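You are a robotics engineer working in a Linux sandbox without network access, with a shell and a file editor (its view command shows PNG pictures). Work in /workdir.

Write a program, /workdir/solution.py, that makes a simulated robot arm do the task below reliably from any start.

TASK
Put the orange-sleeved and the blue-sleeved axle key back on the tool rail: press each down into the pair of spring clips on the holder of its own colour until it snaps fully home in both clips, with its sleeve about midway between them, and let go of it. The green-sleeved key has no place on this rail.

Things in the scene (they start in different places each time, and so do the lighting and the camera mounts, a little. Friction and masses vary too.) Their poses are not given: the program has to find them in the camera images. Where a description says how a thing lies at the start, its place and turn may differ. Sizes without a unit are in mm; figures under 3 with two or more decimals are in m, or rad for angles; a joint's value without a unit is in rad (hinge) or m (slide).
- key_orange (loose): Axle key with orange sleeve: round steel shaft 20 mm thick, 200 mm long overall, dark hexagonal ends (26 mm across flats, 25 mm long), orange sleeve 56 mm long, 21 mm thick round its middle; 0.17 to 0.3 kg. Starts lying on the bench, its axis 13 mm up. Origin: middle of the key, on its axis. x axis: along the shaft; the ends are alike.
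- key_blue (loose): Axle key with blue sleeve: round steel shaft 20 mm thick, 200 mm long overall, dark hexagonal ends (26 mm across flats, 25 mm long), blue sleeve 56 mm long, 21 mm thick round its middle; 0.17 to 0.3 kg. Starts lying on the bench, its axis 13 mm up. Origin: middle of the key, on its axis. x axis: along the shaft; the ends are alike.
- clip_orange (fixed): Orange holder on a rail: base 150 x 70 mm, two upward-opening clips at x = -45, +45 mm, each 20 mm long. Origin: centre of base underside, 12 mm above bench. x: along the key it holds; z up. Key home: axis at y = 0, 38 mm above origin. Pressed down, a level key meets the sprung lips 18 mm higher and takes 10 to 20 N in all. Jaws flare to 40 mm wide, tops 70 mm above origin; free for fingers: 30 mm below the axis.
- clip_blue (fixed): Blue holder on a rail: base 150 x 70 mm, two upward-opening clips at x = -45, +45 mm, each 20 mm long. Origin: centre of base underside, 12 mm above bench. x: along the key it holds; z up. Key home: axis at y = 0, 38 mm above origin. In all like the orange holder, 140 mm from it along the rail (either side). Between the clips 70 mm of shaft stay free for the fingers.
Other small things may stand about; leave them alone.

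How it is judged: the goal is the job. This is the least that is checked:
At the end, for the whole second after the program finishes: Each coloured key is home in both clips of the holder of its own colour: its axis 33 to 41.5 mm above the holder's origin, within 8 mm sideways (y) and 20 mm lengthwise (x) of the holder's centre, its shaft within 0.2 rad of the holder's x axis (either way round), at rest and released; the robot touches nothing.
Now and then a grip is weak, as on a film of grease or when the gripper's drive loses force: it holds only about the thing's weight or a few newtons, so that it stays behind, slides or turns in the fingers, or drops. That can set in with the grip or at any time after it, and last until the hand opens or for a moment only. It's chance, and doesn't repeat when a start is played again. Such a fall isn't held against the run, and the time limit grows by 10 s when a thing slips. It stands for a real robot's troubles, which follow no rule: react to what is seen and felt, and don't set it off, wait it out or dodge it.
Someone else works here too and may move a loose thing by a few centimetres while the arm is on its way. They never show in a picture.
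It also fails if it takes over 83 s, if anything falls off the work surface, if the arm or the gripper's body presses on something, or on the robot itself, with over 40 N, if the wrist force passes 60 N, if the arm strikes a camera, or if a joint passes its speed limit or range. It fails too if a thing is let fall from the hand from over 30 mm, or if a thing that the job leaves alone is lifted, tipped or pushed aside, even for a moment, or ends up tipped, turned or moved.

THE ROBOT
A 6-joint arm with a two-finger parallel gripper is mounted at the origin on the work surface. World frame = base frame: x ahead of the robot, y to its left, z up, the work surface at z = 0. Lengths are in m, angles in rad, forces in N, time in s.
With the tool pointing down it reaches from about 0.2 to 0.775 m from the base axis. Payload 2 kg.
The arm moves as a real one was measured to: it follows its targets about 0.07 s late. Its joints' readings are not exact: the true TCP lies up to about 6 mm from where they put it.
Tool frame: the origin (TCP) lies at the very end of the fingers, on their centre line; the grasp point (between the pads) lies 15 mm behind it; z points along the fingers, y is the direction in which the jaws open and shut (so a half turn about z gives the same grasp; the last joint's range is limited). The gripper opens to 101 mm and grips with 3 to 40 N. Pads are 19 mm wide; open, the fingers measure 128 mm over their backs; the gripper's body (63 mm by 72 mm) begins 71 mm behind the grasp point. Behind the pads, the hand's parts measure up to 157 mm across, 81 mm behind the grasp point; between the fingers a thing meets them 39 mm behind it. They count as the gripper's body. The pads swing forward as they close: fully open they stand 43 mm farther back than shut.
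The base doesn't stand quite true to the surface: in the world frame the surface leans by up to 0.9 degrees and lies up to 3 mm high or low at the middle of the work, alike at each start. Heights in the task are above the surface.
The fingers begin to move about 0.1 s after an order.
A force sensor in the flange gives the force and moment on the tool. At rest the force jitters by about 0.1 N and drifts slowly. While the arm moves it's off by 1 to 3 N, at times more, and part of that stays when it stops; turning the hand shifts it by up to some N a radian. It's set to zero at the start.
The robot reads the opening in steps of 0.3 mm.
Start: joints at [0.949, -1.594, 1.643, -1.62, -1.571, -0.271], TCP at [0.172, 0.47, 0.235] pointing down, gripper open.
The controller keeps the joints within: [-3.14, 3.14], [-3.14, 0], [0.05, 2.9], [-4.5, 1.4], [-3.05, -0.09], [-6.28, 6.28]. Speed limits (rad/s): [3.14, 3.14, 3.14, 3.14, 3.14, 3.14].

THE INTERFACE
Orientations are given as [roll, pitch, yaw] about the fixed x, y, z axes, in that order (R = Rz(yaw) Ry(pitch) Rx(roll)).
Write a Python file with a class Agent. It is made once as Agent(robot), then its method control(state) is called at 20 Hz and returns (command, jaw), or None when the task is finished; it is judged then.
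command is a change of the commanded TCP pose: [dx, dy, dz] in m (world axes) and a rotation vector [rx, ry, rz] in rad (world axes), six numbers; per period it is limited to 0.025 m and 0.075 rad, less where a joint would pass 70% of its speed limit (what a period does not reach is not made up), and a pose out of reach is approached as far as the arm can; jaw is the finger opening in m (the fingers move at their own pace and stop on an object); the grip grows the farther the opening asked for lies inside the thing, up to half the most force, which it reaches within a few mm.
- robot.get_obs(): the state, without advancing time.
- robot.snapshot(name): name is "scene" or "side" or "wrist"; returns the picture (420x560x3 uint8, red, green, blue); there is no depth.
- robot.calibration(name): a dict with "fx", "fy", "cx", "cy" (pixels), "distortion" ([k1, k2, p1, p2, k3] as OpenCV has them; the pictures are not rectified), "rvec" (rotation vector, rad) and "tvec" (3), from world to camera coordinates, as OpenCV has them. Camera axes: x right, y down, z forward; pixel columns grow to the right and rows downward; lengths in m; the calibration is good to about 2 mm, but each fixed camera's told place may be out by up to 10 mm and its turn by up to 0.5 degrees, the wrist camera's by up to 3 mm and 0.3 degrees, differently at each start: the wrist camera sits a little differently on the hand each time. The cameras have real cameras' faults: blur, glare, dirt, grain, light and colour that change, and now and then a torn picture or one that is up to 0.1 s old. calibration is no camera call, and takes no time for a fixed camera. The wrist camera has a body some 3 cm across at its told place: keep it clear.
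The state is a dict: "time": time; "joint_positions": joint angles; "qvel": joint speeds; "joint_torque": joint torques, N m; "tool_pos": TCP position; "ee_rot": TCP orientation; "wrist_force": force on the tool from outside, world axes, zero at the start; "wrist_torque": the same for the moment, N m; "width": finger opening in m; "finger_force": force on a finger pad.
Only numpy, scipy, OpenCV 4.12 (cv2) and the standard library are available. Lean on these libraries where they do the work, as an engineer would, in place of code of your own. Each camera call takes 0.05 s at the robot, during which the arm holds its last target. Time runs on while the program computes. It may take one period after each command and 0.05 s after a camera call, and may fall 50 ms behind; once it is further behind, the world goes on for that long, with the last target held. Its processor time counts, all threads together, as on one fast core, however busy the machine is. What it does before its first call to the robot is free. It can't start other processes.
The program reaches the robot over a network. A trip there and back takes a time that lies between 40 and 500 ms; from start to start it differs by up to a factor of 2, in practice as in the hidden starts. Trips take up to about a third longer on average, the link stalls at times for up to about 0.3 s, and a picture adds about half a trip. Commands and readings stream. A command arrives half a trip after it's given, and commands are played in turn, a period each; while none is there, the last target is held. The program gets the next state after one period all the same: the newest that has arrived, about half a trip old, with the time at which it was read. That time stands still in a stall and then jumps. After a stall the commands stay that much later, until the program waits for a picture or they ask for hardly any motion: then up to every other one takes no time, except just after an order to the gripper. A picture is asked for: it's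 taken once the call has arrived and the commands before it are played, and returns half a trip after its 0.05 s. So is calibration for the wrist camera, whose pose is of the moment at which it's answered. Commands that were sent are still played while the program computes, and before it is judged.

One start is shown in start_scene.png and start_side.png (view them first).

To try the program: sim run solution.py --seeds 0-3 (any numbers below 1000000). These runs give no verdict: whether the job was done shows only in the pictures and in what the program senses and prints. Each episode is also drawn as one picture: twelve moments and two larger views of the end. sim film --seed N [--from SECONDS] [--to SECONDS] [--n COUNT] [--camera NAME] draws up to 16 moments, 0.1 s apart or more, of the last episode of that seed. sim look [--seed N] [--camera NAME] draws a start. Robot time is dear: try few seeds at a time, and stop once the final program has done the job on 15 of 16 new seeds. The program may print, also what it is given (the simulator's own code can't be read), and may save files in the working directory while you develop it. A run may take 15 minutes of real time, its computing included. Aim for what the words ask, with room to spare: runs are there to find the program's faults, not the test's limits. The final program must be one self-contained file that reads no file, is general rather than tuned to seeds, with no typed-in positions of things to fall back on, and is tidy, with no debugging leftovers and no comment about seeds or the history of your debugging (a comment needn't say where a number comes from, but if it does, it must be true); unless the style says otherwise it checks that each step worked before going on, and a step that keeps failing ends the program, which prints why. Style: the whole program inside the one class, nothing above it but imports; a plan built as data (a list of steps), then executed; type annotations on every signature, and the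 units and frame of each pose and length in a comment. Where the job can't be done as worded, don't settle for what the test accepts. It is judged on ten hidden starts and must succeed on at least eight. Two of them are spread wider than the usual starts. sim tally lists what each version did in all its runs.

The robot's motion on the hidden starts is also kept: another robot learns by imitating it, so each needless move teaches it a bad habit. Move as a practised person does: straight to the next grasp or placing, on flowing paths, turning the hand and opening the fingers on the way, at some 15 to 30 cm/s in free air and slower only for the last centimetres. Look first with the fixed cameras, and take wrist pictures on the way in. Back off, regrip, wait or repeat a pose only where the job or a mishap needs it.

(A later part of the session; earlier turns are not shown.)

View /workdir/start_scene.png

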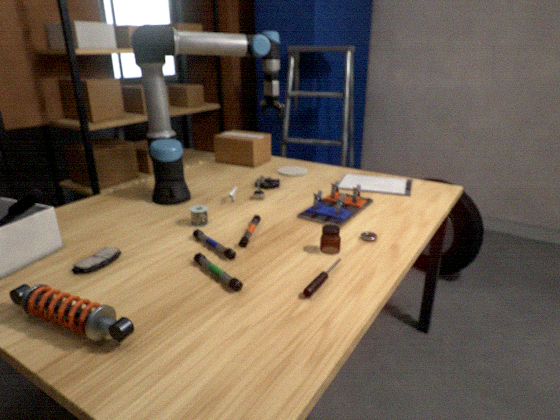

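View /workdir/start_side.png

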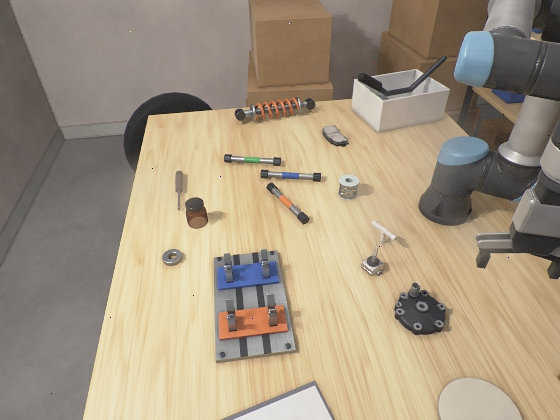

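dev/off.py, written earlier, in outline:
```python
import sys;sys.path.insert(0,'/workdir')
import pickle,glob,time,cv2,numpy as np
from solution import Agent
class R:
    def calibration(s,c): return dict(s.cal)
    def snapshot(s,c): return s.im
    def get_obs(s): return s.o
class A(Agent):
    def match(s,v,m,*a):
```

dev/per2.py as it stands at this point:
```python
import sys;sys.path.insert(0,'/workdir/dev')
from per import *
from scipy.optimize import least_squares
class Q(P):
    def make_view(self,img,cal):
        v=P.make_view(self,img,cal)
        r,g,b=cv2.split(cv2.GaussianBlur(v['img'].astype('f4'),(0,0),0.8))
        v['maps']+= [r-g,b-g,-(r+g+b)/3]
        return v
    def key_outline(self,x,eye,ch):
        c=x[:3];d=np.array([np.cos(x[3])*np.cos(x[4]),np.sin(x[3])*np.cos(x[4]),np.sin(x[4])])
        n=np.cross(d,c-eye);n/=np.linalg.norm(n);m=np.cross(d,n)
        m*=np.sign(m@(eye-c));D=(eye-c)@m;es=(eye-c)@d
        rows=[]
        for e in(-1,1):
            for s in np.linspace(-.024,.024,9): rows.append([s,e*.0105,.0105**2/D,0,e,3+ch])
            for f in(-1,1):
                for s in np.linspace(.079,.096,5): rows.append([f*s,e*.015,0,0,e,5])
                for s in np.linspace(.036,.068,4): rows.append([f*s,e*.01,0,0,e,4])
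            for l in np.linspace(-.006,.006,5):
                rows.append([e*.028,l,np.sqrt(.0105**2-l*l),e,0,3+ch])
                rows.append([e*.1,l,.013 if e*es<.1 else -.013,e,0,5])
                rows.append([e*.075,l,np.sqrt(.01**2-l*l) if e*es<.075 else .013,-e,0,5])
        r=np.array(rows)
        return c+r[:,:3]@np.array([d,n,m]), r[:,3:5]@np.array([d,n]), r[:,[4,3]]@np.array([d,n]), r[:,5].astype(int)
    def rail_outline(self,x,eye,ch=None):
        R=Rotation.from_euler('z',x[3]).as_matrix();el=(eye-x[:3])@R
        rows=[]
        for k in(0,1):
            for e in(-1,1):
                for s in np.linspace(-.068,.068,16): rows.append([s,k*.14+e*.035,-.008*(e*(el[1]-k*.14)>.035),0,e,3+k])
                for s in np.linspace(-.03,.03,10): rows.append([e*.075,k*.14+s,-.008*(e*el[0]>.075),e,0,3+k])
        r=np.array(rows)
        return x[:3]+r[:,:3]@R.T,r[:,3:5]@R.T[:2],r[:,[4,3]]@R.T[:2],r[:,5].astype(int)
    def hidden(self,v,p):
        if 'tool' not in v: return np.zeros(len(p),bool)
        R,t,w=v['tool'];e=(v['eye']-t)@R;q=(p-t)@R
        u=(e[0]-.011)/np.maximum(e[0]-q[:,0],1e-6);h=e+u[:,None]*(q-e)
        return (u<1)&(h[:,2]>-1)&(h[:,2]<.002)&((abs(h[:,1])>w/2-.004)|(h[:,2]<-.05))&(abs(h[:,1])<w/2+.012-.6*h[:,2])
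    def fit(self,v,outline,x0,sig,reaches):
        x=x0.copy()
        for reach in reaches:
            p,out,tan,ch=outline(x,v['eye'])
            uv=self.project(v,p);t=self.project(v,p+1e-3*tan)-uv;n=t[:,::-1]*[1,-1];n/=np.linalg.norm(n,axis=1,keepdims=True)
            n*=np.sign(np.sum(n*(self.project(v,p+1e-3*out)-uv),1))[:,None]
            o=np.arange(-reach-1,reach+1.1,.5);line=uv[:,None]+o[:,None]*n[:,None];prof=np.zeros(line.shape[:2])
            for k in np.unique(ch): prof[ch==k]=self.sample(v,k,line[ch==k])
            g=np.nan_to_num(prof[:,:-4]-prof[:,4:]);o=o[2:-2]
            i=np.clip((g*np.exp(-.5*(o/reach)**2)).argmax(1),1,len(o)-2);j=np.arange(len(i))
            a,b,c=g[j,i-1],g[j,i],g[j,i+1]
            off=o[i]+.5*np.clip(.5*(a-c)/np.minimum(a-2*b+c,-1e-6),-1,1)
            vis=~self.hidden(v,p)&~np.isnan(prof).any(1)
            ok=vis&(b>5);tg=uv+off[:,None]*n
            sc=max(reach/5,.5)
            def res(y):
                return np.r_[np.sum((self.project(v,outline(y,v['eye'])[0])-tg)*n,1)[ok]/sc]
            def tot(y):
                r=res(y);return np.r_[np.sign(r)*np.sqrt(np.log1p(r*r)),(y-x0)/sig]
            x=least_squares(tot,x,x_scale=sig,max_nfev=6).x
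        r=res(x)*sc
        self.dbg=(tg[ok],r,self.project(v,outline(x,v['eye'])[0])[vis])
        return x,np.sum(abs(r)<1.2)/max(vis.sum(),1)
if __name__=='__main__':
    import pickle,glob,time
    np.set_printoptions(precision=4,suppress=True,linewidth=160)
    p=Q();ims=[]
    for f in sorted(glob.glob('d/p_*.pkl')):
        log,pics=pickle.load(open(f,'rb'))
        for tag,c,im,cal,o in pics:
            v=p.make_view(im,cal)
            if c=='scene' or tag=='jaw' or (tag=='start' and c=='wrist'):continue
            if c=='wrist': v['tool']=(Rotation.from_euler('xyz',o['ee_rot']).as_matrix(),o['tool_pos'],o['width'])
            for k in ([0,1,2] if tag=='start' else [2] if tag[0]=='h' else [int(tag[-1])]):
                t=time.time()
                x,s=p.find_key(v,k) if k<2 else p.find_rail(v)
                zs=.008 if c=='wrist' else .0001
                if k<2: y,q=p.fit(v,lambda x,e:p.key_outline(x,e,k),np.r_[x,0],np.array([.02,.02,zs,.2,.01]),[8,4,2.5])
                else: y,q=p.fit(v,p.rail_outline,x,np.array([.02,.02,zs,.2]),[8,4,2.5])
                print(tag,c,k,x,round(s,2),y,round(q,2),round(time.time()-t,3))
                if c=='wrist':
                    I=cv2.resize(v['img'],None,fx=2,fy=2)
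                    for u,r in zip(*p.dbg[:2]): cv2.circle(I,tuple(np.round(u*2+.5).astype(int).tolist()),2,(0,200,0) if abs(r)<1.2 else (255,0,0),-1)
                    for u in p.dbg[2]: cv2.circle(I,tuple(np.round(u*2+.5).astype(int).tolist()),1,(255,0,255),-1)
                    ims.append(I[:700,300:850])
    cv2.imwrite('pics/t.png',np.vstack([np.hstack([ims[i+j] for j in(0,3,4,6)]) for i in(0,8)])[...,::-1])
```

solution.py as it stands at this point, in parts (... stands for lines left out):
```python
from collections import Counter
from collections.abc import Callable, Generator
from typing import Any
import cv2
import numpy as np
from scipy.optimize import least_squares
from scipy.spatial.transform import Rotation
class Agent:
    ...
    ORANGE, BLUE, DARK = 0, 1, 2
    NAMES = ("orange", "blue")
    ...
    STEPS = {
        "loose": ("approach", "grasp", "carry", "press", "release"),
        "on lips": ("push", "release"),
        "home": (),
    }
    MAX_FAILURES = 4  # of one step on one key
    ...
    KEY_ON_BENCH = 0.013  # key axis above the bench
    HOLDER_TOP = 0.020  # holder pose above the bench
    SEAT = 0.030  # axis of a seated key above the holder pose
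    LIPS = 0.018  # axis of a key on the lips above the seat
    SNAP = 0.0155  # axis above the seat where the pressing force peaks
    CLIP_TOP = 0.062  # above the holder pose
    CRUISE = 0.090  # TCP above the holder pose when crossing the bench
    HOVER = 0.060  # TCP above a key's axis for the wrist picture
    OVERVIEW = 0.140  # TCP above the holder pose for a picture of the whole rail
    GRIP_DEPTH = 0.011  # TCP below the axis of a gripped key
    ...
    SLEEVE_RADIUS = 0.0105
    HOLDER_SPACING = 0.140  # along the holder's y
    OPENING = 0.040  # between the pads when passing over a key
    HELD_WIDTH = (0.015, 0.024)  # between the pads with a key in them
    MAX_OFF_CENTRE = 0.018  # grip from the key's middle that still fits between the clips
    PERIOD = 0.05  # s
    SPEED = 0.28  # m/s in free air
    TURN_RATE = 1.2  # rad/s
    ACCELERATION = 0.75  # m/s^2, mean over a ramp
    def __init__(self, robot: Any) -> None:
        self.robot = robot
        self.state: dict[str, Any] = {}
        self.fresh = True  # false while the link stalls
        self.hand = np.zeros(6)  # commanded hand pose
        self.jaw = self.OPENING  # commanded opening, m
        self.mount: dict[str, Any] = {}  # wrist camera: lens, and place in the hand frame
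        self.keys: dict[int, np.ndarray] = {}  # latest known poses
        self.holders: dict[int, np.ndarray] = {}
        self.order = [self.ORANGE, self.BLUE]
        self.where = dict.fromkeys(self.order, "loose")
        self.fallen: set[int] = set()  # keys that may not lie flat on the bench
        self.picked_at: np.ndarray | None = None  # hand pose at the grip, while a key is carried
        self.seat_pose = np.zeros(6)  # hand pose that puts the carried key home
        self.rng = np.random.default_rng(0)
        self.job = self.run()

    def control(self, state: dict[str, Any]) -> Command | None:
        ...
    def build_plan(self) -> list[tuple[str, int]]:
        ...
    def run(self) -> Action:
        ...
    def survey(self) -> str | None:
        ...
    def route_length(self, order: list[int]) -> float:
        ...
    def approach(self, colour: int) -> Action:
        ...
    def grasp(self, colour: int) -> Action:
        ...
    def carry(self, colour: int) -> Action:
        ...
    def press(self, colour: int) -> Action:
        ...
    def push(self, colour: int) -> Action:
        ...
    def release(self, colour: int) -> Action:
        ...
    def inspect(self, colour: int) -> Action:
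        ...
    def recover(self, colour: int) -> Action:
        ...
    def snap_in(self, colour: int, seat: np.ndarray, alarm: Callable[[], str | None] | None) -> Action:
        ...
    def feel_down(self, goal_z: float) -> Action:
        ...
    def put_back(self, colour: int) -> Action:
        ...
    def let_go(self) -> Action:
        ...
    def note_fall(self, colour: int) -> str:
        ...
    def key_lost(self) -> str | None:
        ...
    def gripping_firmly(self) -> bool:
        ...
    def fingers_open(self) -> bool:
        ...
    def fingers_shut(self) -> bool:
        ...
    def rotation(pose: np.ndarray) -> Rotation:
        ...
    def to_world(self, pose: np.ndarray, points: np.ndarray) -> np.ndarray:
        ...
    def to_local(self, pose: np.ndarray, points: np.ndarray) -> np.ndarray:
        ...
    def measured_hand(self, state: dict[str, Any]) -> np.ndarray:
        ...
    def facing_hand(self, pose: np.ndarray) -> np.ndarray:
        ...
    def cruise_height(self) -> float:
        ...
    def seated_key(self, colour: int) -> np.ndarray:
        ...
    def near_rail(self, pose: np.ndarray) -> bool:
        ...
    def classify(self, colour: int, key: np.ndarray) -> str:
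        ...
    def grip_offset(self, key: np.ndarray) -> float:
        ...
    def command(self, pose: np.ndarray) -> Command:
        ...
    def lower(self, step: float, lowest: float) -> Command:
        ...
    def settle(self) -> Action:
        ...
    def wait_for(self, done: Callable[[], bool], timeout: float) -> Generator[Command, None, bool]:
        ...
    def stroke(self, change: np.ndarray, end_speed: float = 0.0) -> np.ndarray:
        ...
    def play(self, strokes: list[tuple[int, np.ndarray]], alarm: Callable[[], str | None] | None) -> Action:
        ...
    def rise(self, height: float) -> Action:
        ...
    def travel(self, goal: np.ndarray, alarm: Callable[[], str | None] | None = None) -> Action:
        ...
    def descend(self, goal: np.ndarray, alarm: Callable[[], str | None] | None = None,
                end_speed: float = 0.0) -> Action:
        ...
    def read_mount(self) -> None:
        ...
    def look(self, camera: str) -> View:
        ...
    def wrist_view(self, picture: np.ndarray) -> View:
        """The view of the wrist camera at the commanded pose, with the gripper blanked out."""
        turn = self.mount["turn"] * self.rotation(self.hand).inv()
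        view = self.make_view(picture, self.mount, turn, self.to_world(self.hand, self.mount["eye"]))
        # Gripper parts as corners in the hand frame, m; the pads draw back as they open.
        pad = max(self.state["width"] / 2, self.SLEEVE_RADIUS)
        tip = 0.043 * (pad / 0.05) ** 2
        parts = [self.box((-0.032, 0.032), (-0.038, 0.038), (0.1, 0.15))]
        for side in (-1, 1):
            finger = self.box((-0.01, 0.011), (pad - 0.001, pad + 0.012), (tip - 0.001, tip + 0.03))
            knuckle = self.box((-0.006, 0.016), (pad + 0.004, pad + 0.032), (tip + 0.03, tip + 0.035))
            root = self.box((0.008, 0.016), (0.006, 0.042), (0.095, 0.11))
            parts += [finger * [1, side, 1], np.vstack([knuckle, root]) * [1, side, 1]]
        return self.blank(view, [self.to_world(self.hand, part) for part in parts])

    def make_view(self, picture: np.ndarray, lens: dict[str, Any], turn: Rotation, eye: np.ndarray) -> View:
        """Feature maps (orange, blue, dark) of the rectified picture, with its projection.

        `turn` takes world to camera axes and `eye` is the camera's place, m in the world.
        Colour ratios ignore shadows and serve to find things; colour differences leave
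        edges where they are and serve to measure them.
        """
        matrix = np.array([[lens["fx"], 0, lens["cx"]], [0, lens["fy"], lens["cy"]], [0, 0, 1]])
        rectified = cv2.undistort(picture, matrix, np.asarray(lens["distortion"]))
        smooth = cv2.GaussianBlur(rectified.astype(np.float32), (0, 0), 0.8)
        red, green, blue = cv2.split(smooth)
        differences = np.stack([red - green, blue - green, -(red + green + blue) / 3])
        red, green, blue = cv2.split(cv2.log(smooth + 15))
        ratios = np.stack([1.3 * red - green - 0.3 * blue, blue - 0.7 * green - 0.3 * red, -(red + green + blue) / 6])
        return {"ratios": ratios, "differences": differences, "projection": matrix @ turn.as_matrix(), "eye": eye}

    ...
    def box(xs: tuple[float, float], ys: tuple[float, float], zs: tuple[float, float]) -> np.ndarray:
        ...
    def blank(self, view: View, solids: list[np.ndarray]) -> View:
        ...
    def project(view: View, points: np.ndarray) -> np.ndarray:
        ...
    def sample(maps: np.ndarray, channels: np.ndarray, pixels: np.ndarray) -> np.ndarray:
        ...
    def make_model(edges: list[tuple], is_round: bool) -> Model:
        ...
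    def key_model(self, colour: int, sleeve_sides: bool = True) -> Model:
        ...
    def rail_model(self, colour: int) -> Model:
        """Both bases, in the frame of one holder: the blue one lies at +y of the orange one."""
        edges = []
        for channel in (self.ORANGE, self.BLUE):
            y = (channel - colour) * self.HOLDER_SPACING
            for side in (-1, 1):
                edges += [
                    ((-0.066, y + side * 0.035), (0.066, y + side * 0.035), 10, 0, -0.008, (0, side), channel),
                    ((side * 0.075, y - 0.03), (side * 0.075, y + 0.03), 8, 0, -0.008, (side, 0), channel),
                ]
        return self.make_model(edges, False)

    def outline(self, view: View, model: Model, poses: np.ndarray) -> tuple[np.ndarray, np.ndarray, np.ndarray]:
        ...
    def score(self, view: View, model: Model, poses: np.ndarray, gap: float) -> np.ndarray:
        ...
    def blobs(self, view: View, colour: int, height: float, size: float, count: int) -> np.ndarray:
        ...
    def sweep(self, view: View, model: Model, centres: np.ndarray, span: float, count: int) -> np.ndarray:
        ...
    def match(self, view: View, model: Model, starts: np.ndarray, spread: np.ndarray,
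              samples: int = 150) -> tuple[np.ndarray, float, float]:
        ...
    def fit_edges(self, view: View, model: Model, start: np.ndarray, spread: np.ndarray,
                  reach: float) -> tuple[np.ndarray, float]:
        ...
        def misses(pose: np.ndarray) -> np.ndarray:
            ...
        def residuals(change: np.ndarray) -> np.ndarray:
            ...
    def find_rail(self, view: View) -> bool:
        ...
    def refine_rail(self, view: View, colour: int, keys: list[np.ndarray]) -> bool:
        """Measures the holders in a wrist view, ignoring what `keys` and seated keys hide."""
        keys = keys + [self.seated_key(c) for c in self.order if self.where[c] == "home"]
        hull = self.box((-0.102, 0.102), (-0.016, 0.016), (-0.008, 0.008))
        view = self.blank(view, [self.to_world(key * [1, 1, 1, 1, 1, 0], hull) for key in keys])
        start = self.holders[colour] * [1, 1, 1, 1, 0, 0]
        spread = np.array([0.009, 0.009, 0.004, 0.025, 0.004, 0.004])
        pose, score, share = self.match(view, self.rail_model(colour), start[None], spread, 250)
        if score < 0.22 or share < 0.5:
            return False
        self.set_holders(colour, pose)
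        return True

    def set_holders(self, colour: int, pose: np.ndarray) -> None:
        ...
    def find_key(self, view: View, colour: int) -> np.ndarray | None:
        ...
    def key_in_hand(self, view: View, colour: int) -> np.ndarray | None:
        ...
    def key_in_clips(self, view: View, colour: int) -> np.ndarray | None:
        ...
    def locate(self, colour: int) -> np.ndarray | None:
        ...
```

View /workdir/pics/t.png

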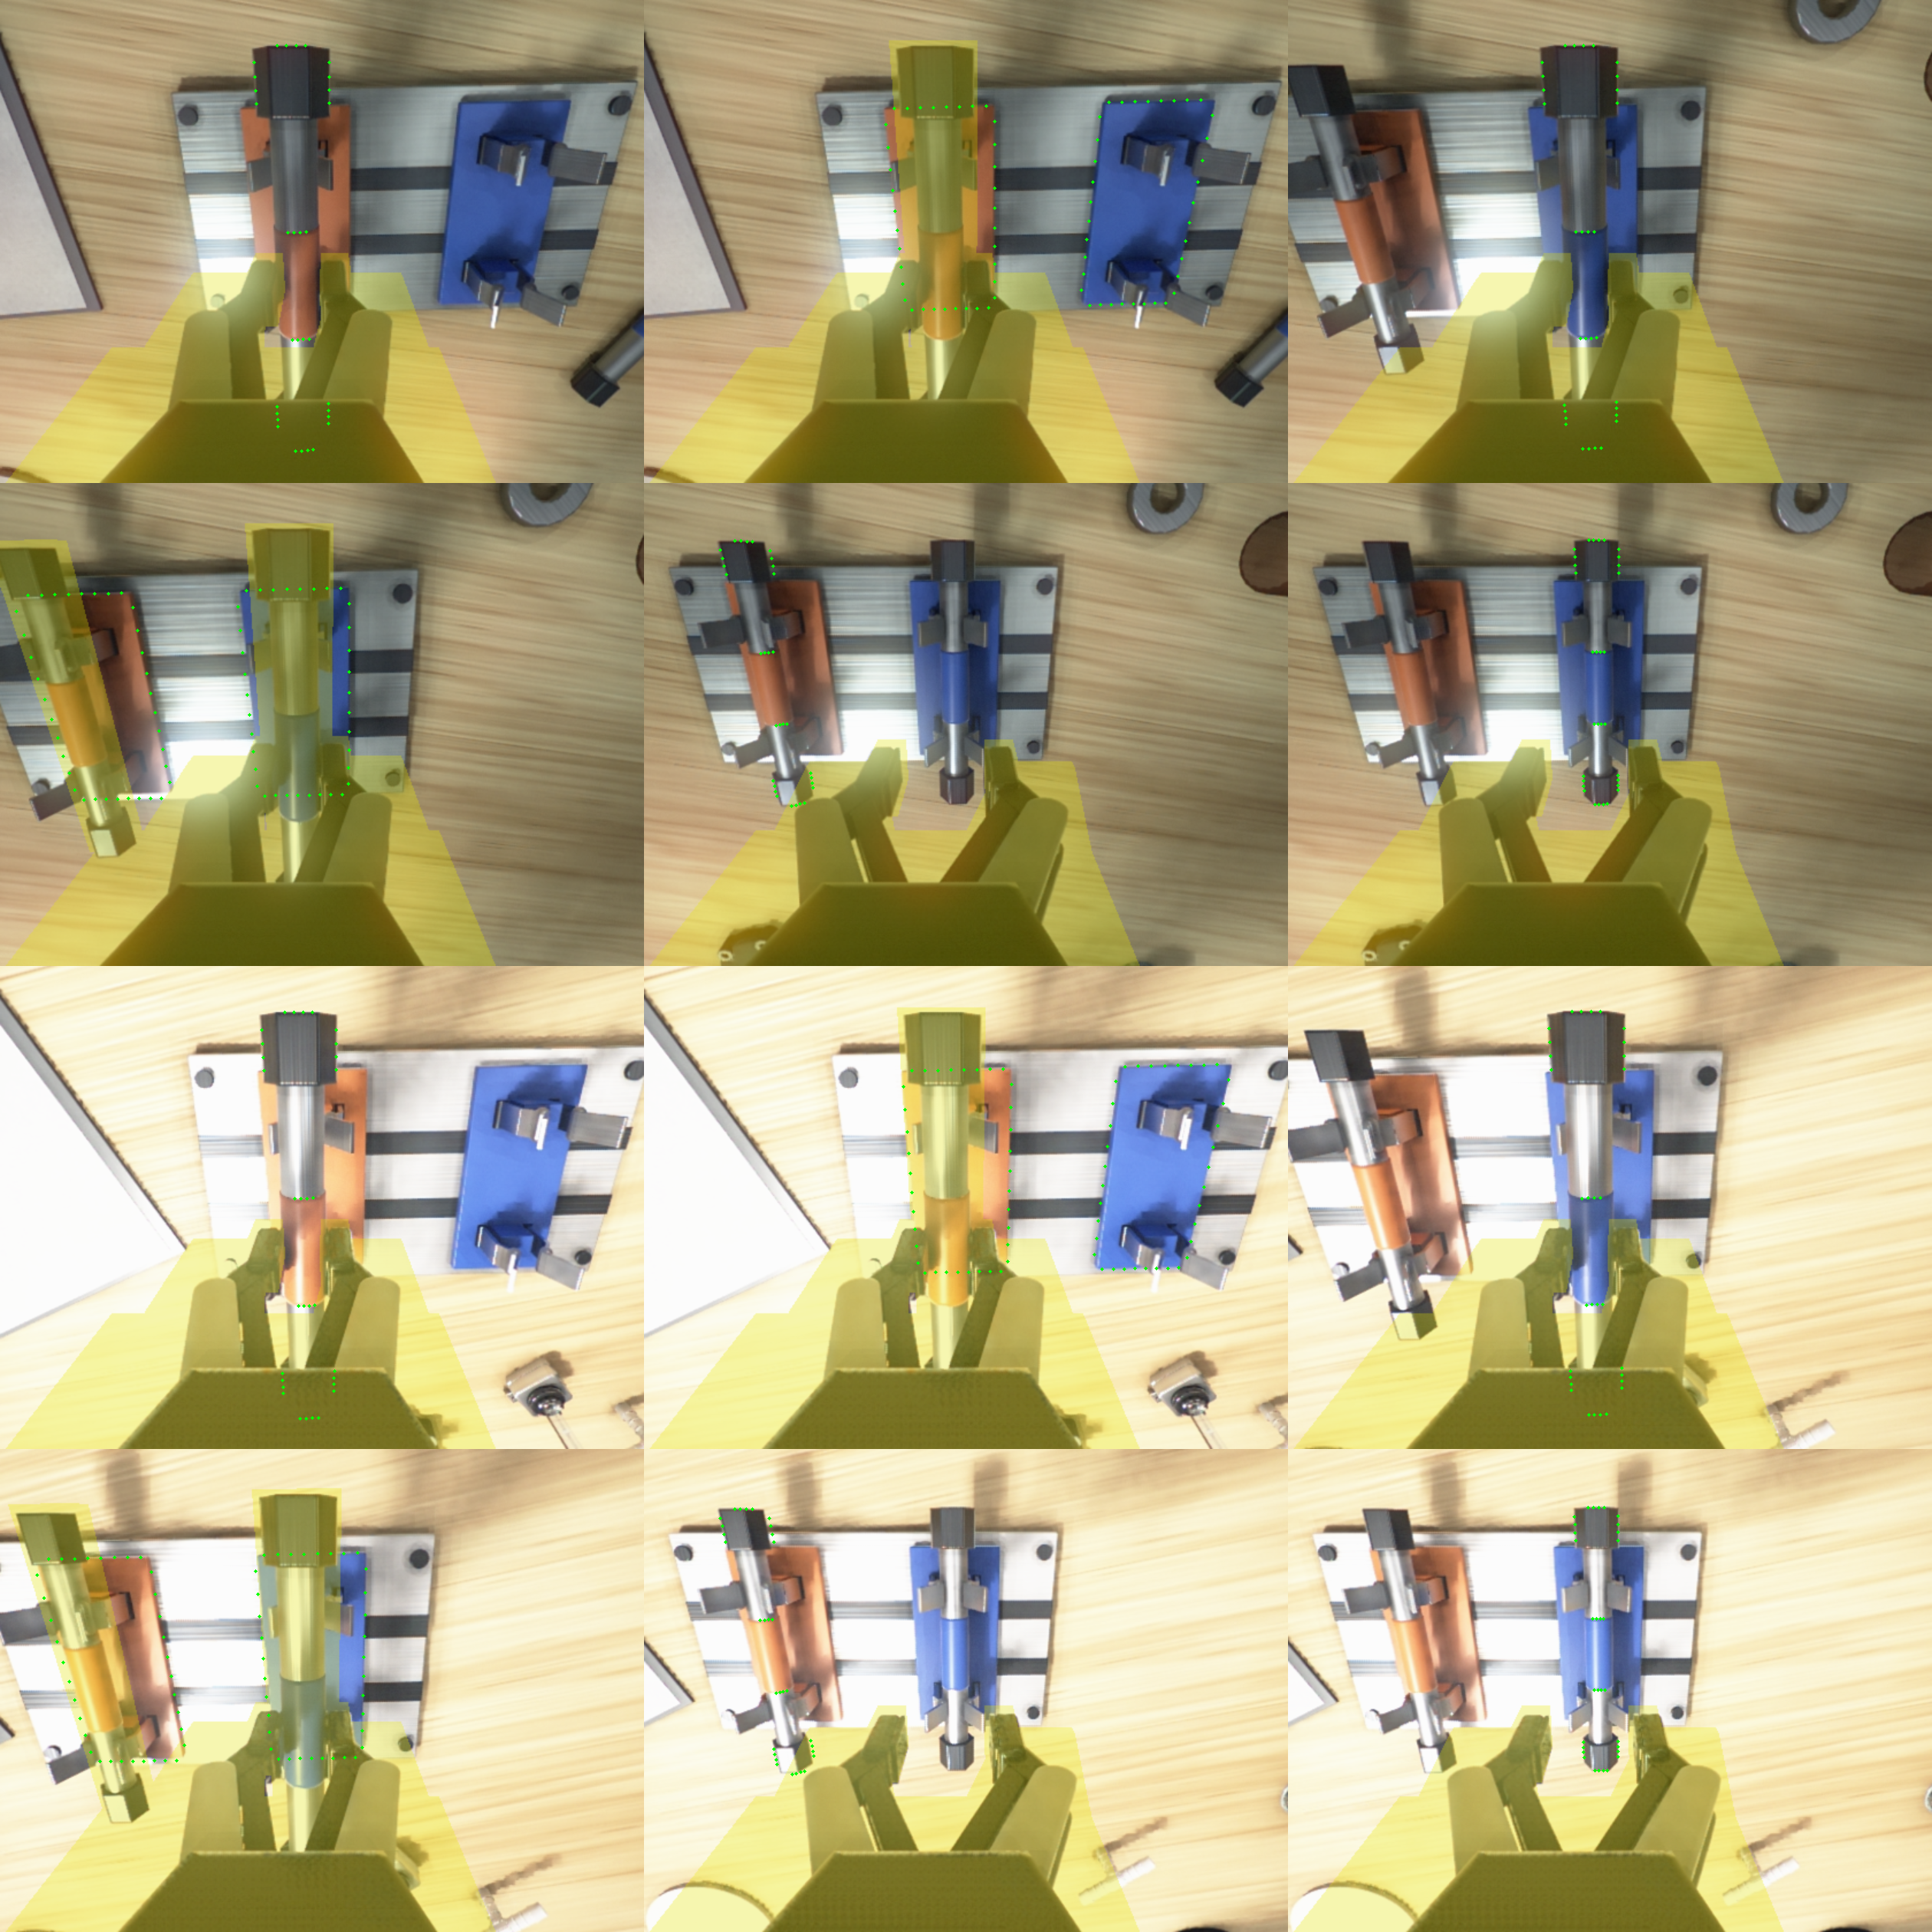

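```bash
cd /workdir; python3 - <<'E'
import re
s=open('solution.py').read()
s=s.replace("self.box((-0.032, 0.032), (-0.038, 0.038), (0.1, 0.15))","self.box((0.01, 0.032), (-0.022, 0.022), (0.114, 0.15))")
s=s.replace("knuckle = self.box((-0.006, 0.016), (pad + 0.004, pad + 0.032), (tip + 0.03, tip + 0.035))","knuckle = self.box((0, 0.01), (pad + 0.003, pad + 0.028), (tip + 0.038, tip + 0.042))")
s=s.replace("root = self.box((0.008, 0.016), (0.006, 0.042), (0.095, 0.11))","root = self.box((0.01, 0.016), (0.006, 0.038), (0.1, 0.135))")
open('solution.py','w').write(s)
E
cat > dev/thick.py <<'E'
import sys;sys.path.insert(0,'/workdir/dev')
from off import *
class B(Agent):
    def rail_model(s,c):
        m=super().rail_model(c);m['z'][:,1]=-s.th;m['xy']=m['xy']+m['outward']*np.array(s.dil)[m['channel']][:,None];return m
from scipy.optimize import least_squares
for f in sorted(glob.glob('d/p_*.pkl')):
    log,pics=pickle.load(open(f,'rb'));r=R();a=B(r);a.th=.008;a.dil=[0,0]
    for tag,c,im,cal,o in pics:
        r.cal,r.im,r.o=cal,im,o;a.state=o;a.hand=a.measured_hand(o)
        if c=='side': a.find_rail(a.look(c))
        if tag[0]!='h':continue
        a.read_mount();v=a.look(c);k=int(tag[-1]);a.refine_rail(v,k,[]);m=a.rail_model(k);P=a.holders[k]
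        pts,out,al=[x[0] for x in a.outline(v,m,P[None])]
        o=np.arange(-.005,.005,.0001);pr=a.sample(v['differences'],m['channel'],a.project(v,pts+o[:,None,None]*out))
        sl=np.nan_to_num(pr[:-14]-pr[14:]);off=o[7:-7][sl.argmax(0)];ok=~np.isnan(pr).any(0)
        print(tag,P,[round(float(np.median(off[ok&(e>0)]))*1e3,1) for e in m['edges'].T],(m['z'][:,1]*0+((pts-P[:3])[:,2]<-.004))@m['edges']>0)
        if k==0: cv2.imwrite('pics/z%s.png'%f[-6:-4],cv2.resize(im[60:280,200:540,::-1],None,fx=4,fy=4,interpolation=cv2.INTER_CUBIC))
E
python3 dev/thick.py; ls pics
```

```text
holder0 [ 0.5336  0.3511  0.0154  2.9645  0.0045 -0.0054] [0.2, 0.1, -0.1, -0.7, -0.9, -0.1, -0.4, 0.0] [False  True False False  True  True False False]
holder1 [ 0.5061  0.2151  0.0145  2.9622  0.0142 -0.0127] [-0.1, -0.1, -1.9, -0.5, -0.5, -0.1, 0.2, -0.0] [False  True  True False False  True False False]
holder0 [ 0.605   0.3162  0.016   3.3394  0.0071 -0.0054] [0.2, 0.1, -0.3, -0.9, -1.4, -0.1, -0.2, -0.2] [False  True False False  True  True False False]
holder1 [ 0.6293  0.1796  0.0153  3.3365  0.0111 -0.0103] [0.1, 0.0, -3.4, -0.3, -0.4, 0.0, 0.2, -0.2] [False  True  True False False  True False False]
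film_20_0.png
film_20_1.png
film_22_0.png
film_22_1.png
look_1.png
look_2.png
look_3.png
look_4.png
m_rect.png
m_scene.png
m_side.png
t.png
z28.png
z74.png
```

View /workdir/pics/z28.png

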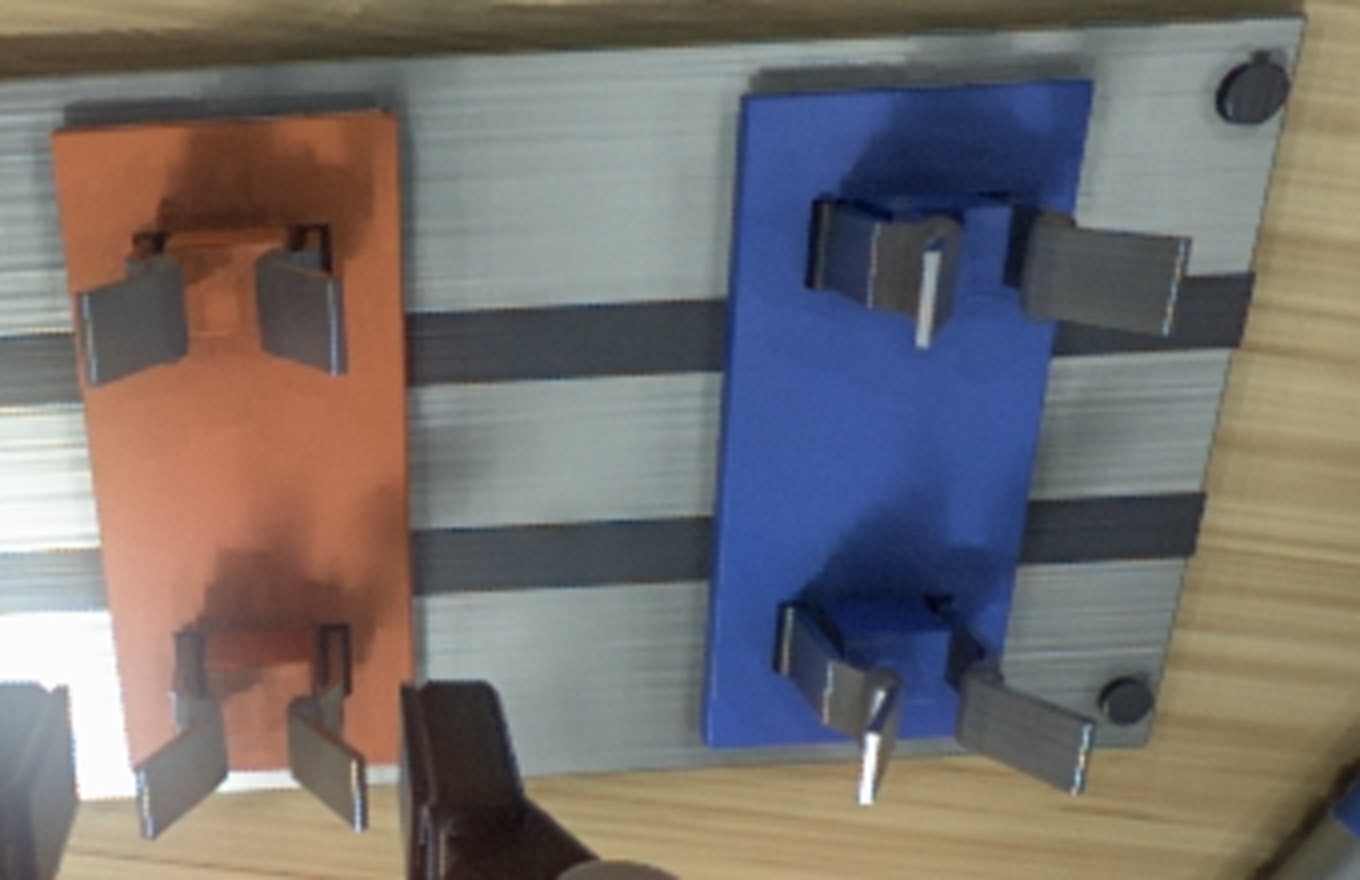

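```bash
cd /workdir; python3 - <<'E'
s=open('solution.py').read()
s=s.replace("10, 0, -0.008, (0, side)","10, 0, -0.004, (0, side)").replace("8, 0, -0.008, (side, 0)","8, 0, -0.004, (side, 0)")
s=s.replace('''        """Both bases, in the frame of one holder: the blue one lies at +y of the orange one."""''','''        """Both bases, in the frame of one holder: the blue one lies at +y of the orange one.

        Where a side face shows, the colour fades about halfway down it.
        """''')
s=s.replace('''        start = self.holders[colour] * [1, 1, 1, 1, 0, 0]
        spread = np.array([0.009, 0.009, 0.004, 0.025, 0.004, 0.004])
        pose, score, share = self.match(view, self.rail_model(colour), start[None], spread, 250)
        if score < 0.22 or share < 0.5:
            return False
''','''        spread = np.array([0.009, 0.009, 0.004, 0.025, 0.001, 0.002])
        if self.rail_measured:  # keep height and lean: seated keys hide the edges that tell them
            spread *= [0.5, 0.5, 0, 0.4, 0, 0]
        pose, score, share = self.match(view, self.rail_model(colour), self.holders[colour][None], spread, 250)
        if score < 0.22 or share < 0.5:
            return False
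        self.rail_measured = True
''')
s=s.replace('''        self.order = [self.ORANGE''','''        self.rail_measured = False  # by the wrist camera
        self.order = [self.ORANGE''')
open('solution.py','w').write(s)
E
python3 dev/off.py | grep -A3 -E "^(held|end w)" | grep -v "^--"
cat > dev/tail.py <<'E'

import pickle,time,os
np.set_printoptions(precision=4,suppress=True,linewidth=200)
Base=Agent
class Agent(Base):
    def __init__(s,robot):
        s.L=[];s.P=[];s.M=[];s.step='';s.t0=0
        class W:
            def snapshot(w,c):
                im=robot.snapshot(c);s.P.append(dict(cam=c,im=im,hand=s.hand.copy(),o=robot.get_obs(),step=s.step,cal=robot.calibration(c) if c!='wrist' else None));return im
            def calibration(w,c): return robot.calibration(c)
            def get_obs(w): return robot.get_obs()
        super().__init__(W())
        for n in 'approach grasp carry press push release inspect recover'.split():
            def wrap(f,n=n):
                def g(c):
                    s.step=n+str(c);s.t0=s.state['time'];return (yield from f(c))
                return g
            setattr(s,n,wrap(getattr(s,n)))
    def match(s,v,m,st,*a):
        r=super().match(v,m,st,*a);s.M.append((len(s.P)-1,s.step,m,r,v['projection'],v['eye']));return r
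    def fault(s,out): return out
    def control(s,st):
        out=super().control(st)
        if out is not None: out=s.fault(out)
        s.L.append((dict(st),s.hand.copy(),s.jaw,s.step))
        if out is None:
            n='/workdir/d/r_%d.pkl'%(time.time()*1000);print(n)
            pickle.dump(dict(L=s.L,P=s.P,M=s.M,mount=s.mount,holders=s.holders),open(n,'wb'))
        return out
E
cat > dev/run.sh <<'E'
cd /workdir; cat solution.py dev/tail.py $2 > dev/logged.py; sim run dev/logged.py --seeds $1
E
cat > dev/rep.py <<'E'
import pickle,sys,numpy as np,glob
np.set_printoptions(precision=4,suppress=True,linewidth=200)
fs=sorted(glob.glob('d/r_*.pkl'))
a=sys.argv[1]
for f in (fs[-int(a):] if len(a)<3 else [f for f in fs if a in f]):
    d=pickle.load(open(f,'rb'));print(f)
    last=None;T=[]
    for st,h,j,step in d['L']:
        if step!=last: T.append('%s@%.1f'%(step,st['time']));last=step
    print(' '.join(T))
    if 'm' in sys.argv[2]:
        for i,step,m,r,_,_ in d['M']: print('  ',i,step,d['P'][i]['cam'],'key ' if m['round'] else 'rail',r[0],'%.2f %.2f'%r[1:],d['P'][i]['hand'][:4])
    if 'p' in sys.argv[2]:
        last=None
        for st,h,j,step in d['L']:
            if step!=last: f0=st['wrist_force'];last=step
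            if step[:4] in('pres','push','rele') or 'a' in sys.argv[2]: print(step,'%.2f %.1f %.1f'%(st['time'],h[2]*1e3,st['tool_pos'][2]*1e3),(st['wrist_force']-f0).round(1),round(st['width']*1e3,1),round(st['finger_force'],1))
E
bash dev/run.sh 2-4; python3 dev/rep.py 3 m;python3 dev/rep.py 1 p
```

```text
held0 wrist [0.609  0.311  0.1047 0.1753]
    match [ 0.6087  0.3125  0.1119  0.1737  0.0111 -0.0001] 0.39 1.0 0.016
   inhand [0.     0.0016 0.0072]
    match [ 0.6052  0.3164  0.0157  3.3397  0.0005 -0.0011] 0.58 0.9 0.018
held1 wrist [0.6334 0.1731 0.1047 0.1753]
    match [0.6332 0.1744 0.1112 0.1785 0.0056 0.0001] 0.4 1.0 0.016
   inhand [0.0001 0.0013 0.0065]
    match [ 0.6296  0.1796  0.0155  3.338   0.0005 -0.0011] 0.44 0.73 0.017
end wrist [0.6296 0.1796 0.16   0.1968]
    match [ 0.6024  0.3169  0.0157  3.3365  0.0005 -0.0011] 0.43 0.83 0.018
    match [ 0.6033  0.3159  0.0472  3.3364 -0.0081 -0.0011] 0.43 0.87 0.024
   seat (array([-0.0006,  0.0011,  0.0015]), 'home')
held0 wrist [ 0.5356  0.3556  0.1047 -0.1935]
    match [ 0.535   0.3543  0.1116 -0.1915  0.0242 -0.0003] 0.42 1.0 0.016
   inhand [-0.0003 -0.0014  0.0069]
    match [ 0.5337  0.3514  0.0147  2.9651 -0.0004  0.0001] 0.51 0.92 0.018
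held1 wrist [ 0.5087  0.2183  0.1048 -0.1934]
    match [ 0.5086  0.2171  0.1116 -0.1938  0.009  -0.0002] 0.42 1.0 0.016
   inhand [ 0.0001 -0.0012  0.0068]
    match [ 0.5062  0.2152  0.0147  2.9672 -0.0004  0.0001] 0.42 0.96 0.018
end wrist [ 0.506   0.2151  0.16   -0.1774]
    match [ 0.5307  0.3528  0.0147  2.9667 -0.0004  0.0001] 0.46 0.95 0.017
    match [ 0.5304  0.352   0.0472  2.9683 -0.0151  0.0001] 0.49 0.76 0.023
   seat (array([0.0002, 0.0009, 0.0026]), 'home')
seed 2: ran (20.77 s, 0.31 s of it while the program computed)
  peaks (forces smoothed over 0.04 s; joint_speed as a share of its limit): {'wrist_N': 15.0, 'joint_speed': 0.32}; upsets: ['key_orange was moved 19 mm at 10.1 s']
  printed:
    Both keys are home.
    /workdir/d/r_1799218329183.pkl
seed 3: ran (20.16 s, 0.36 s of it while the program computed)
  peaks (forces smoothed over 0.04 s; joint_speed as a share of its limit): {'wrist_N': 15.32, 'joint_speed': 0.36}; upsets: ['key_orange was moved 25 mm at 2.9 s']
  printed:
    Both keys are home.
    /workdir/d/r_1799218328593.pkl
seed 4: ran (20.82 s, 0.35 s of it while the program computed)
  peaks (forces smoothed over 0.04 s; joint_speed as a share of its limit): {'wrist_N': 16.1, 'joint_speed': 0.27}
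  printed:
    Both keys are home.
    /workdir/d/r_1799218327272.pkl
seed 2 drawn, picture: /workdir/pics/film_25_2.png
seed 3 drawn, picture: /workdir/pics/film_25_3.png
seed 4 drawn, picture: /workdir/pics/film_25_4.png
3 run
d/r_1799218327272.pkl
approach1@0.0 grasp1@3.9 carry1@5.3 press1@8.1 release1@10.0 approach0@10.3 grasp0@12.3 carry0@13.6 press0@16.0 release0@17.8 inspect0@18.1 inspect1@19.0
   0  side rail [ 0.5185  0.3901  0.02    2.975   0.     -0.    ] 0.56 0.94 [0.1718 0.4695 0.235  1.22  ]
   0  side key  [ 0.6232  0.0017  0.013   1.5979 -0.007   0.    ] 0.48 1.00 [0.1718 0.4695 0.235  1.22  ]
   0  side key  [ 0.5658 -0.2457  0.013   0.2963 -0.0013  0.    ] 0.48 1.00 [0.1718 0.4695 0.235  1.22  ]
   1 approach1 wrist key  [ 0.5633 -0.2586  0.0022  0.3242 -0.0055 -0.    ] 0.54 1.00 [ 0.5658 -0.2457  0.073   0.2963]
   2 grasp1 wrist key  [ 0.5634 -0.259   0.0019  0.3297 -0.0077  0.    ] 0.41 1.00 [ 0.5633 -0.2586 -0.0088  0.3242]
   3 carry1 wrist key  [ 0.495   0.2519  0.1199 -0.1684 -0.0094 -0.    ] 0.43 0.95 [ 0.4953  0.252   0.11   -0.1666]
   3 carry1 wrist rail [0.4938 0.2515 0.0143 2.9931 0.001  0.0019] 0.50 0.94 [ 0.4953  0.252   0.11   -0.1666]
   4 approach0 wrist key  [ 0.622  -0.004   0.0055  1.6176 -0.0038 -0.    ] 0.68 1.00 [ 0.6232  0.0017  0.073  -1.5437]
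   5 grasp0 wrist key  [ 0.6217 -0.0041  0.0052 -1.5193  0.0221  0.    ] 0.43 1.00 [ 0.622  -0.004  -0.0055 -1.524 ]
   6 carry0 wrist key  [ 0.5146  0.3897  0.1147 -0.1492  0.0295 -0.    ] 0.43 1.00 [ 0.5145  0.3899  0.1043 -0.1485]
   6 carry0 wrist rail [0.518  0.3886 0.014  2.9902 0.001  0.0019] 0.42 0.89 [ 0.5145  0.3899  0.1043 -0.1485]
   7 inspect0 wrist rail [0.5176 0.3882 0.014  2.9916 0.001  0.0019] 0.51 0.88 [ 0.5179  0.3888  0.154  -0.1507]
   7 inspect0 wrist key  [0.5172 0.3882 0.0442 2.993  0.0009 0.0019] 0.65 1.00 [ 0.5179  0.3888  0.154  -0.1507]
   8 inspect1 wrist rail [0.4967 0.2499 0.0143 2.9914 0.001  0.0019] 0.49 0.88 [ 0.5179  0.3888  0.154  -0.1507]
   8 inspect1 wrist key  [ 0.4963  0.2511  0.0425  2.9947 -0.0054  0.0019] 0.58 0.75 [ 0.5179  0.3888  0.154  -0.1507]
d/r_1799218328593.pkl
approach1@0.0 grasp1@3.5 carry1@4.7 press1@6.6 release1@8.5 approach0@8.8 grasp0@11.1 carry0@12.4 press0@15.2 release0@17.1 inspect0@17.4 inspect1@18.4
   0  side rail [ 0.5533  0.2086  0.02    3.169   0.     -0.    ] 0.54 0.97 [0.1718 0.4696 0.235  1.22  ]
   0  side key  [ 0.5716 -0.3328  0.013   0.902  -0.0018  0.    ] 0.48 1.00 [0.1718 0.4696 0.235  1.22  ]
   0  side key  [ 0.51   -0.1811  0.013   2.1982  0.0002  0.    ] 0.53 1.00 [0.1718 0.4696 0.235  1.22  ]
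   1 approach1 wrist key  [ 0.5086 -0.18    0.0051  2.2224 -0.0024 -0.    ] 0.60 0.93 [ 0.51   -0.1811  0.073   2.1982]
   2 grasp1 wrist key  [ 0.509  -0.1795  0.0056  2.2256 -0.0069  0.    ] 0.41 1.00 [ 0.5086 -0.18   -0.0059  2.2224]
   3 carry1 wrist key  [ 0.5568  0.0691  0.1213  3.1679 -0.0105 -0.    ] 0.43 1.00 [0.5571 0.0687 0.11   3.169 ]
   3 carry1 wrist rail [ 0.5547  0.068   0.016   3.1908 -0.0004  0.0007] 0.55 0.93 [0.5571 0.0687 0.11   3.169 ]
   4 approach0 wrist key  [ 0.5558 -0.3079  0.0046  0.9263  0.0019 -0.    ] 0.47 1.00 [ 0.5716 -0.3328  0.073   4.0436]
   5 grasp0 wrist key  [ 0.5525 -0.3045  0.0046  4.0696  0.0328  0.    ] 0.39 0.85 [ 0.5558 -0.3079 -0.0064  4.0679]
   6 carry0 wrist key  [0.5484 0.2082 0.1172 3.1903 0.0245 0.    ] 0.44 1.00 [0.5478 0.2078 0.106  3.1908]
   6 carry0 wrist rail [ 0.5506  0.2078  0.0159  3.1932 -0.0004  0.0007] 0.47 1.00 [0.5478 0.2078 0.106  3.1908]
   7 inspect0 wrist rail [ 0.5499  0.2073  0.0159  3.1909 -0.0004  0.0007] 0.46 0.93 [0.5499 0.2074 0.1559 3.1937]
   7 inspect0 wrist key  [0.5505 0.2076 0.0462 3.1905 0.0042 0.0007] 0.66 1.00 [0.5499 0.2074 0.1559 3.1937]
   8 inspect1 wrist rail [ 0.5575  0.0675  0.016   3.1897 -0.0004  0.0007] 0.48 0.95 [0.5499 0.2074 0.1559 3.1937]
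   8 inspect1 wrist key  [0.5571 0.068  0.0451 3.2013 0.0126 0.0007] 0.63 0.79 [0.5499 0.2074 0.1559 3.1937]
d/r_1799218329183.pkl
approach1@0.0 grasp1@3.3 carry1@4.4 press1@6.3 release1@7.8 approach0@8.1 grasp0@11.6 carry0@12.7 press0@16.0 release0@17.6 inspect0@17.9 inspect1@18.8
   0  side rail [ 0.4335  0.3233  0.02    2.9759  0.     -0.    ] 0.55 0.99 [0.1718 0.4695 0.235  1.22  ]
   0  side key  [ 0.6541 -0.2632  0.013   2.4461 -0.0039  0.    ] 0.50 1.00 [0.1718 0.4695 0.235  1.22  ]
   0  side key  [ 0.5763 -0.0204  0.013   2.0449 -0.0034 -0.    ] 0.52 1.00 [0.1718 0.4695 0.235  1.22  ]
   1 approach1 wrist key  [ 0.5661 -0.0382  0.0062  2.0668 -0.004   0.    ] 0.63 0.98 [ 0.5763 -0.0204  0.073   2.0449]
   2 grasp1 wrist key  [ 0.5657 -0.0381  0.006   2.0633  0.0005  0.    ] 0.40 1.00 [ 0.5661 -0.0382 -0.0048  2.0668]
   3 carry1 wrist key  [ 0.41    0.1861  0.1209  2.9737 -0.0059 -0.    ] 0.43 1.00 [0.4104 0.1852 0.11   2.9759]
   3 carry1 wrist rail [0.3999 0.173  0.0149 2.9942 0.001  0.005 ] 0.47 0.89 [0.4104 0.1852 0.11   2.9759]
   4 approach0 wrist key  [ 0.6633 -0.294   0.0023  2.4717  0.0048 -0.    ] 0.61 1.00 [ 0.6541 -0.2632  0.073   2.4461]
   5 approach0 wrist key  [ 0.6618 -0.2931  0.0041  2.4701 -0.0003  0.    ] 0.61 1.00 [ 0.6633 -0.294   0.0623  2.4717]
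   6 grasp0 wrist key  [ 0.6618 -0.2934  0.0044  2.4675  0.0065  0.    ] 0.39 1.00 [ 0.6618 -0.2931 -0.0069  2.4701]
   7 carry0 wrist key  [ 0.4206  0.3124  0.1157  2.9939 -0.0013  0.    ] 0.43 1.00 [0.4204 0.3115 0.1049 2.9942]
   7 carry0 wrist rail [0.4229 0.3105 0.0142 2.9926 0.001  0.005 ] 0.49 1.00 [0.4204 0.3115 0.1049 2.9942]
   8 inspect0 wrist rail [0.4222 0.3102 0.0142 2.9937 0.001  0.005 ] 0.44 0.93 [0.4226 0.3096 0.1542 2.993 ]
   8 inspect0 wrist key  [0.4219 0.3097 0.0439 2.9948 0.0077 0.005 ] 0.52 1.00 [0.4226 0.3096 0.1542 2.993 ]
   9 inspect1 wrist rail [0.4016 0.1718 0.0149 2.9927 0.001  0.005 ] 0.44 0.93 [0.4226 0.3096 0.1542 2.993 ]
   9 inspect1 wrist key  [ 0.403   0.1696  0.0466  3.0126 -0.1044  0.005 ] 0.55 0.73 [0.4226 0.3096 0.1542 2.993 ]
d/r_1799218329183.pkl
approach1@0.0 grasp1@3.3 carry1@4.4 press1@6.3 release1@7.8 approach0@8.1 grasp0@11.6 carry0@12.7 press0@16.0 release0@17.6 inspect0@17.9 inspect1@18.8
press1 6.28 109.8 110.0 [0. 0. 0.] 18.8 17.9
press1 6.56 108.3 109.9 [ 0.8 -0.8  0.2] 18.8 17.9
press1 6.61 104.4 109.8 [ 0.8 -0.6  0. ] 18.8 17.9
press1 6.66 98.3 109.5 [ 1.1 -0.1  0.6] 18.8 17.9
press1 6.70 90.5 108.6 [2.  1.  0.7] 18.8 17.9
press1 6.75 82.3 106.2 [2.4 1.2 2.2] 18.8 17.9
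press1 6.80 74.5 101.4 [ 1.6 -0.   1.7] 18.8 17.9
press1 6.86 67.9 93.3 [ 0.1 -0.3  2. ] 18.8 17.9
press1 6.91 63.3 85.4 [-0.8 -0.1  1.1] 18.8 17.9
press1 6.96 60.6 77.7 [0.1 0.2 0.2] 18.8 17.9
press1 7.01 59.0 71.3 [ 0.9 -0.4  1. ] 18.8 17.9
press1 7.06 57.9 65.9 [ 0.6  0.  -0.2] 18.8 17.9
press1 7.11 56.1 62.0 [0.4 0.1 0.4] 18.8 17.9
press1 7.16 54.4 59.7 [0.5 0.3 1. ] 18.8 17.9
press1 7.21 52.6 58.3 [-0.3  0.5  1.6] 18.8 17.9
press1 7.26 50.9 56.9 [-0.4  0.1  1.4] 18.8 17.9
press1 7.30 49.1 55.5 [ 0.2 -0.   1.4] 18.8 17.9
press1 7.35 47.4 53.7 [-0.6  0.3  1.6] 18.8 18.0
press1 7.41 45.6 51.8 [-1.1 -6.9  7.8] 18.8 18.6
press1 7.46 43.9 50.2 [-1.8 -4.8 13.3] 18.8 19.2
press1 7.51 42.1 48.9 [-1.3 -2.8 18.5] 18.8 19.7
press1 7.55 40.4 47.7 [-0.3 -2.9 16.6] 18.8 19.4
press1 7.61 38.6 45.6 [ 2.1 -2.7 12.3] 18.8 19.0
press1 7.66 37.1 43.6 [ 2.6 -2.7  5.1] 18.8 18.5
press1 7.71 36.0 41.5 [ 0.5 -2.3  1. ] 18.8 18.2
press1 7.76 35.4 39.9 [-1.6 -2.1 12.2] 18.8 19.2
release1 7.81 38.4 38.4 [0. 0. 0.] 18.8 18.9
release1 7.86 38.4 37.0 [-0.1 -0.4 -0.9] 18.8 18.8
release1 7.91 38.4 36.1 [ 2.8 -0.6 -6.9] 18.8 18.3
release1 7.95 38.4 36.6 [  2.9  -0.5 -14.9] 18.8 18.5
release1 8.01 38.4 37.8 [ 2.4  1.5 -5.6] 21.7 0.0
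release1 8.06 38.4 38.3 [ 2.3  1.9 -6.2] 28.1 0.0
press0 15.99 104.7 104.7 [0. 0. 0.] 18.8 17.8
press0 16.23 102.9 104.7 [0.1 0.  0.1] 18.8 17.8
press0 16.28 98.6 104.7 [ 0.1  0.2 -0.1] 18.8 17.8
press0 16.33 91.9 104.5 [-0.4  0.8  0.7] 18.8 17.8
press0 16.38 83.6 103.3 [-0.1 -0.5  1.2] 18.8 17.8
press0 16.43 75.3 99.9 [0.4 0.5 1.1] 18.8 17.8
press0 16.48 68.2 94.3 [ 0.5 -1.1  1.4] 18.8 17.8
press0 16.53 63.1 86.7 [-0.1 -0.6  0. ] 18.8 17.8
press0 16.58 60.1 78.5 [-0.1  0.1 -1. ] 18.8 17.8
press0 16.62 58.3 72.1 [-0.2  0.4 -2. ] 18.8 17.8
press0 16.68 56.9 64.9 [-0.4 -0.3 -2.2] 18.8 17.8
press0 16.73 55.2 61.0 [-0.3 -0.7 -1.3] 18.8 17.8
press0 16.78 53.4 58.8 [-0.6 -0.9 -1.2] 18.8 17.8
press0 16.79 51.7 58.5 [-0.2 -0.7 -1. ] 18.8 17.8
press0 16.79 51.7 58.5 [-0.2 -0.7 -1. ] 18.8 17.8
press0 16.79 51.7 58.5 [-0.2 -0.7 -1. ] 18.8 17.8
press0 16.98 49.9 54.9 [-0.1 -0.4 -0.3] 18.8 17.8
press0 17.03 48.2 54.7 [ 0.1 -1.3  0.4] 18.8 17.8
press0 17.08 46.4 53.4 [-1.5 -6.6  6.6] 18.8 18.5
press0 17.13 44.7 52.2 [-1.4 -7.4  6.8] 18.8 18.6
press0 17.18 43.6 51.6 [-2.8 -6.4 11.6] 18.8 19.0
press0 17.19 43.5 51.5 [-2.4 -5.9 12.6] 18.8 19.1
press0 17.28 41.7 49.3 [-0.4 -2.8 16.4] 18.8 19.4
press0 17.33 40.0 47.5 [ 0.  -2.1 12.1] 18.8 18.9
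press0 17.38 38.2 45.6 [ 1.2 -1.9  6.8] 18.8 18.5
press0 17.43 36.9 44.2 [ 1.7 -2.2  1. ] 18.8 18.1
press0 17.48 36.0 43.2 [ 1.  -2.   0.5] 18.8 18.0
press0 17.53 35.8 41.8 [-0.9 -1.8  8.1] 18.8 18.7
press0 17.58 35.8 40.3 [-1.  -2.3  7. ] 18.8 18.5
release0 17.63 38.6 38.6 [0. 0. 0.] 18.8 18.4
release0 17.68 38.6 37.4 [ 0.6  0.1 -3.9] 18.8 18.1
release0 17.73 38.6 36.0 [ 1.7  0.4 -9.1] 18.8 17.9
release0 17.77 38.6 35.9 [  5.    1.5 -17.3] 18.8 19.0
release0 17.83 38.6 37.1 [  1.4   1.5 -15.5] 19.1 10.2
release0 17.88 38.6 38.2 [ 1.5  2.3 -4.4] 24.9 0.0
```

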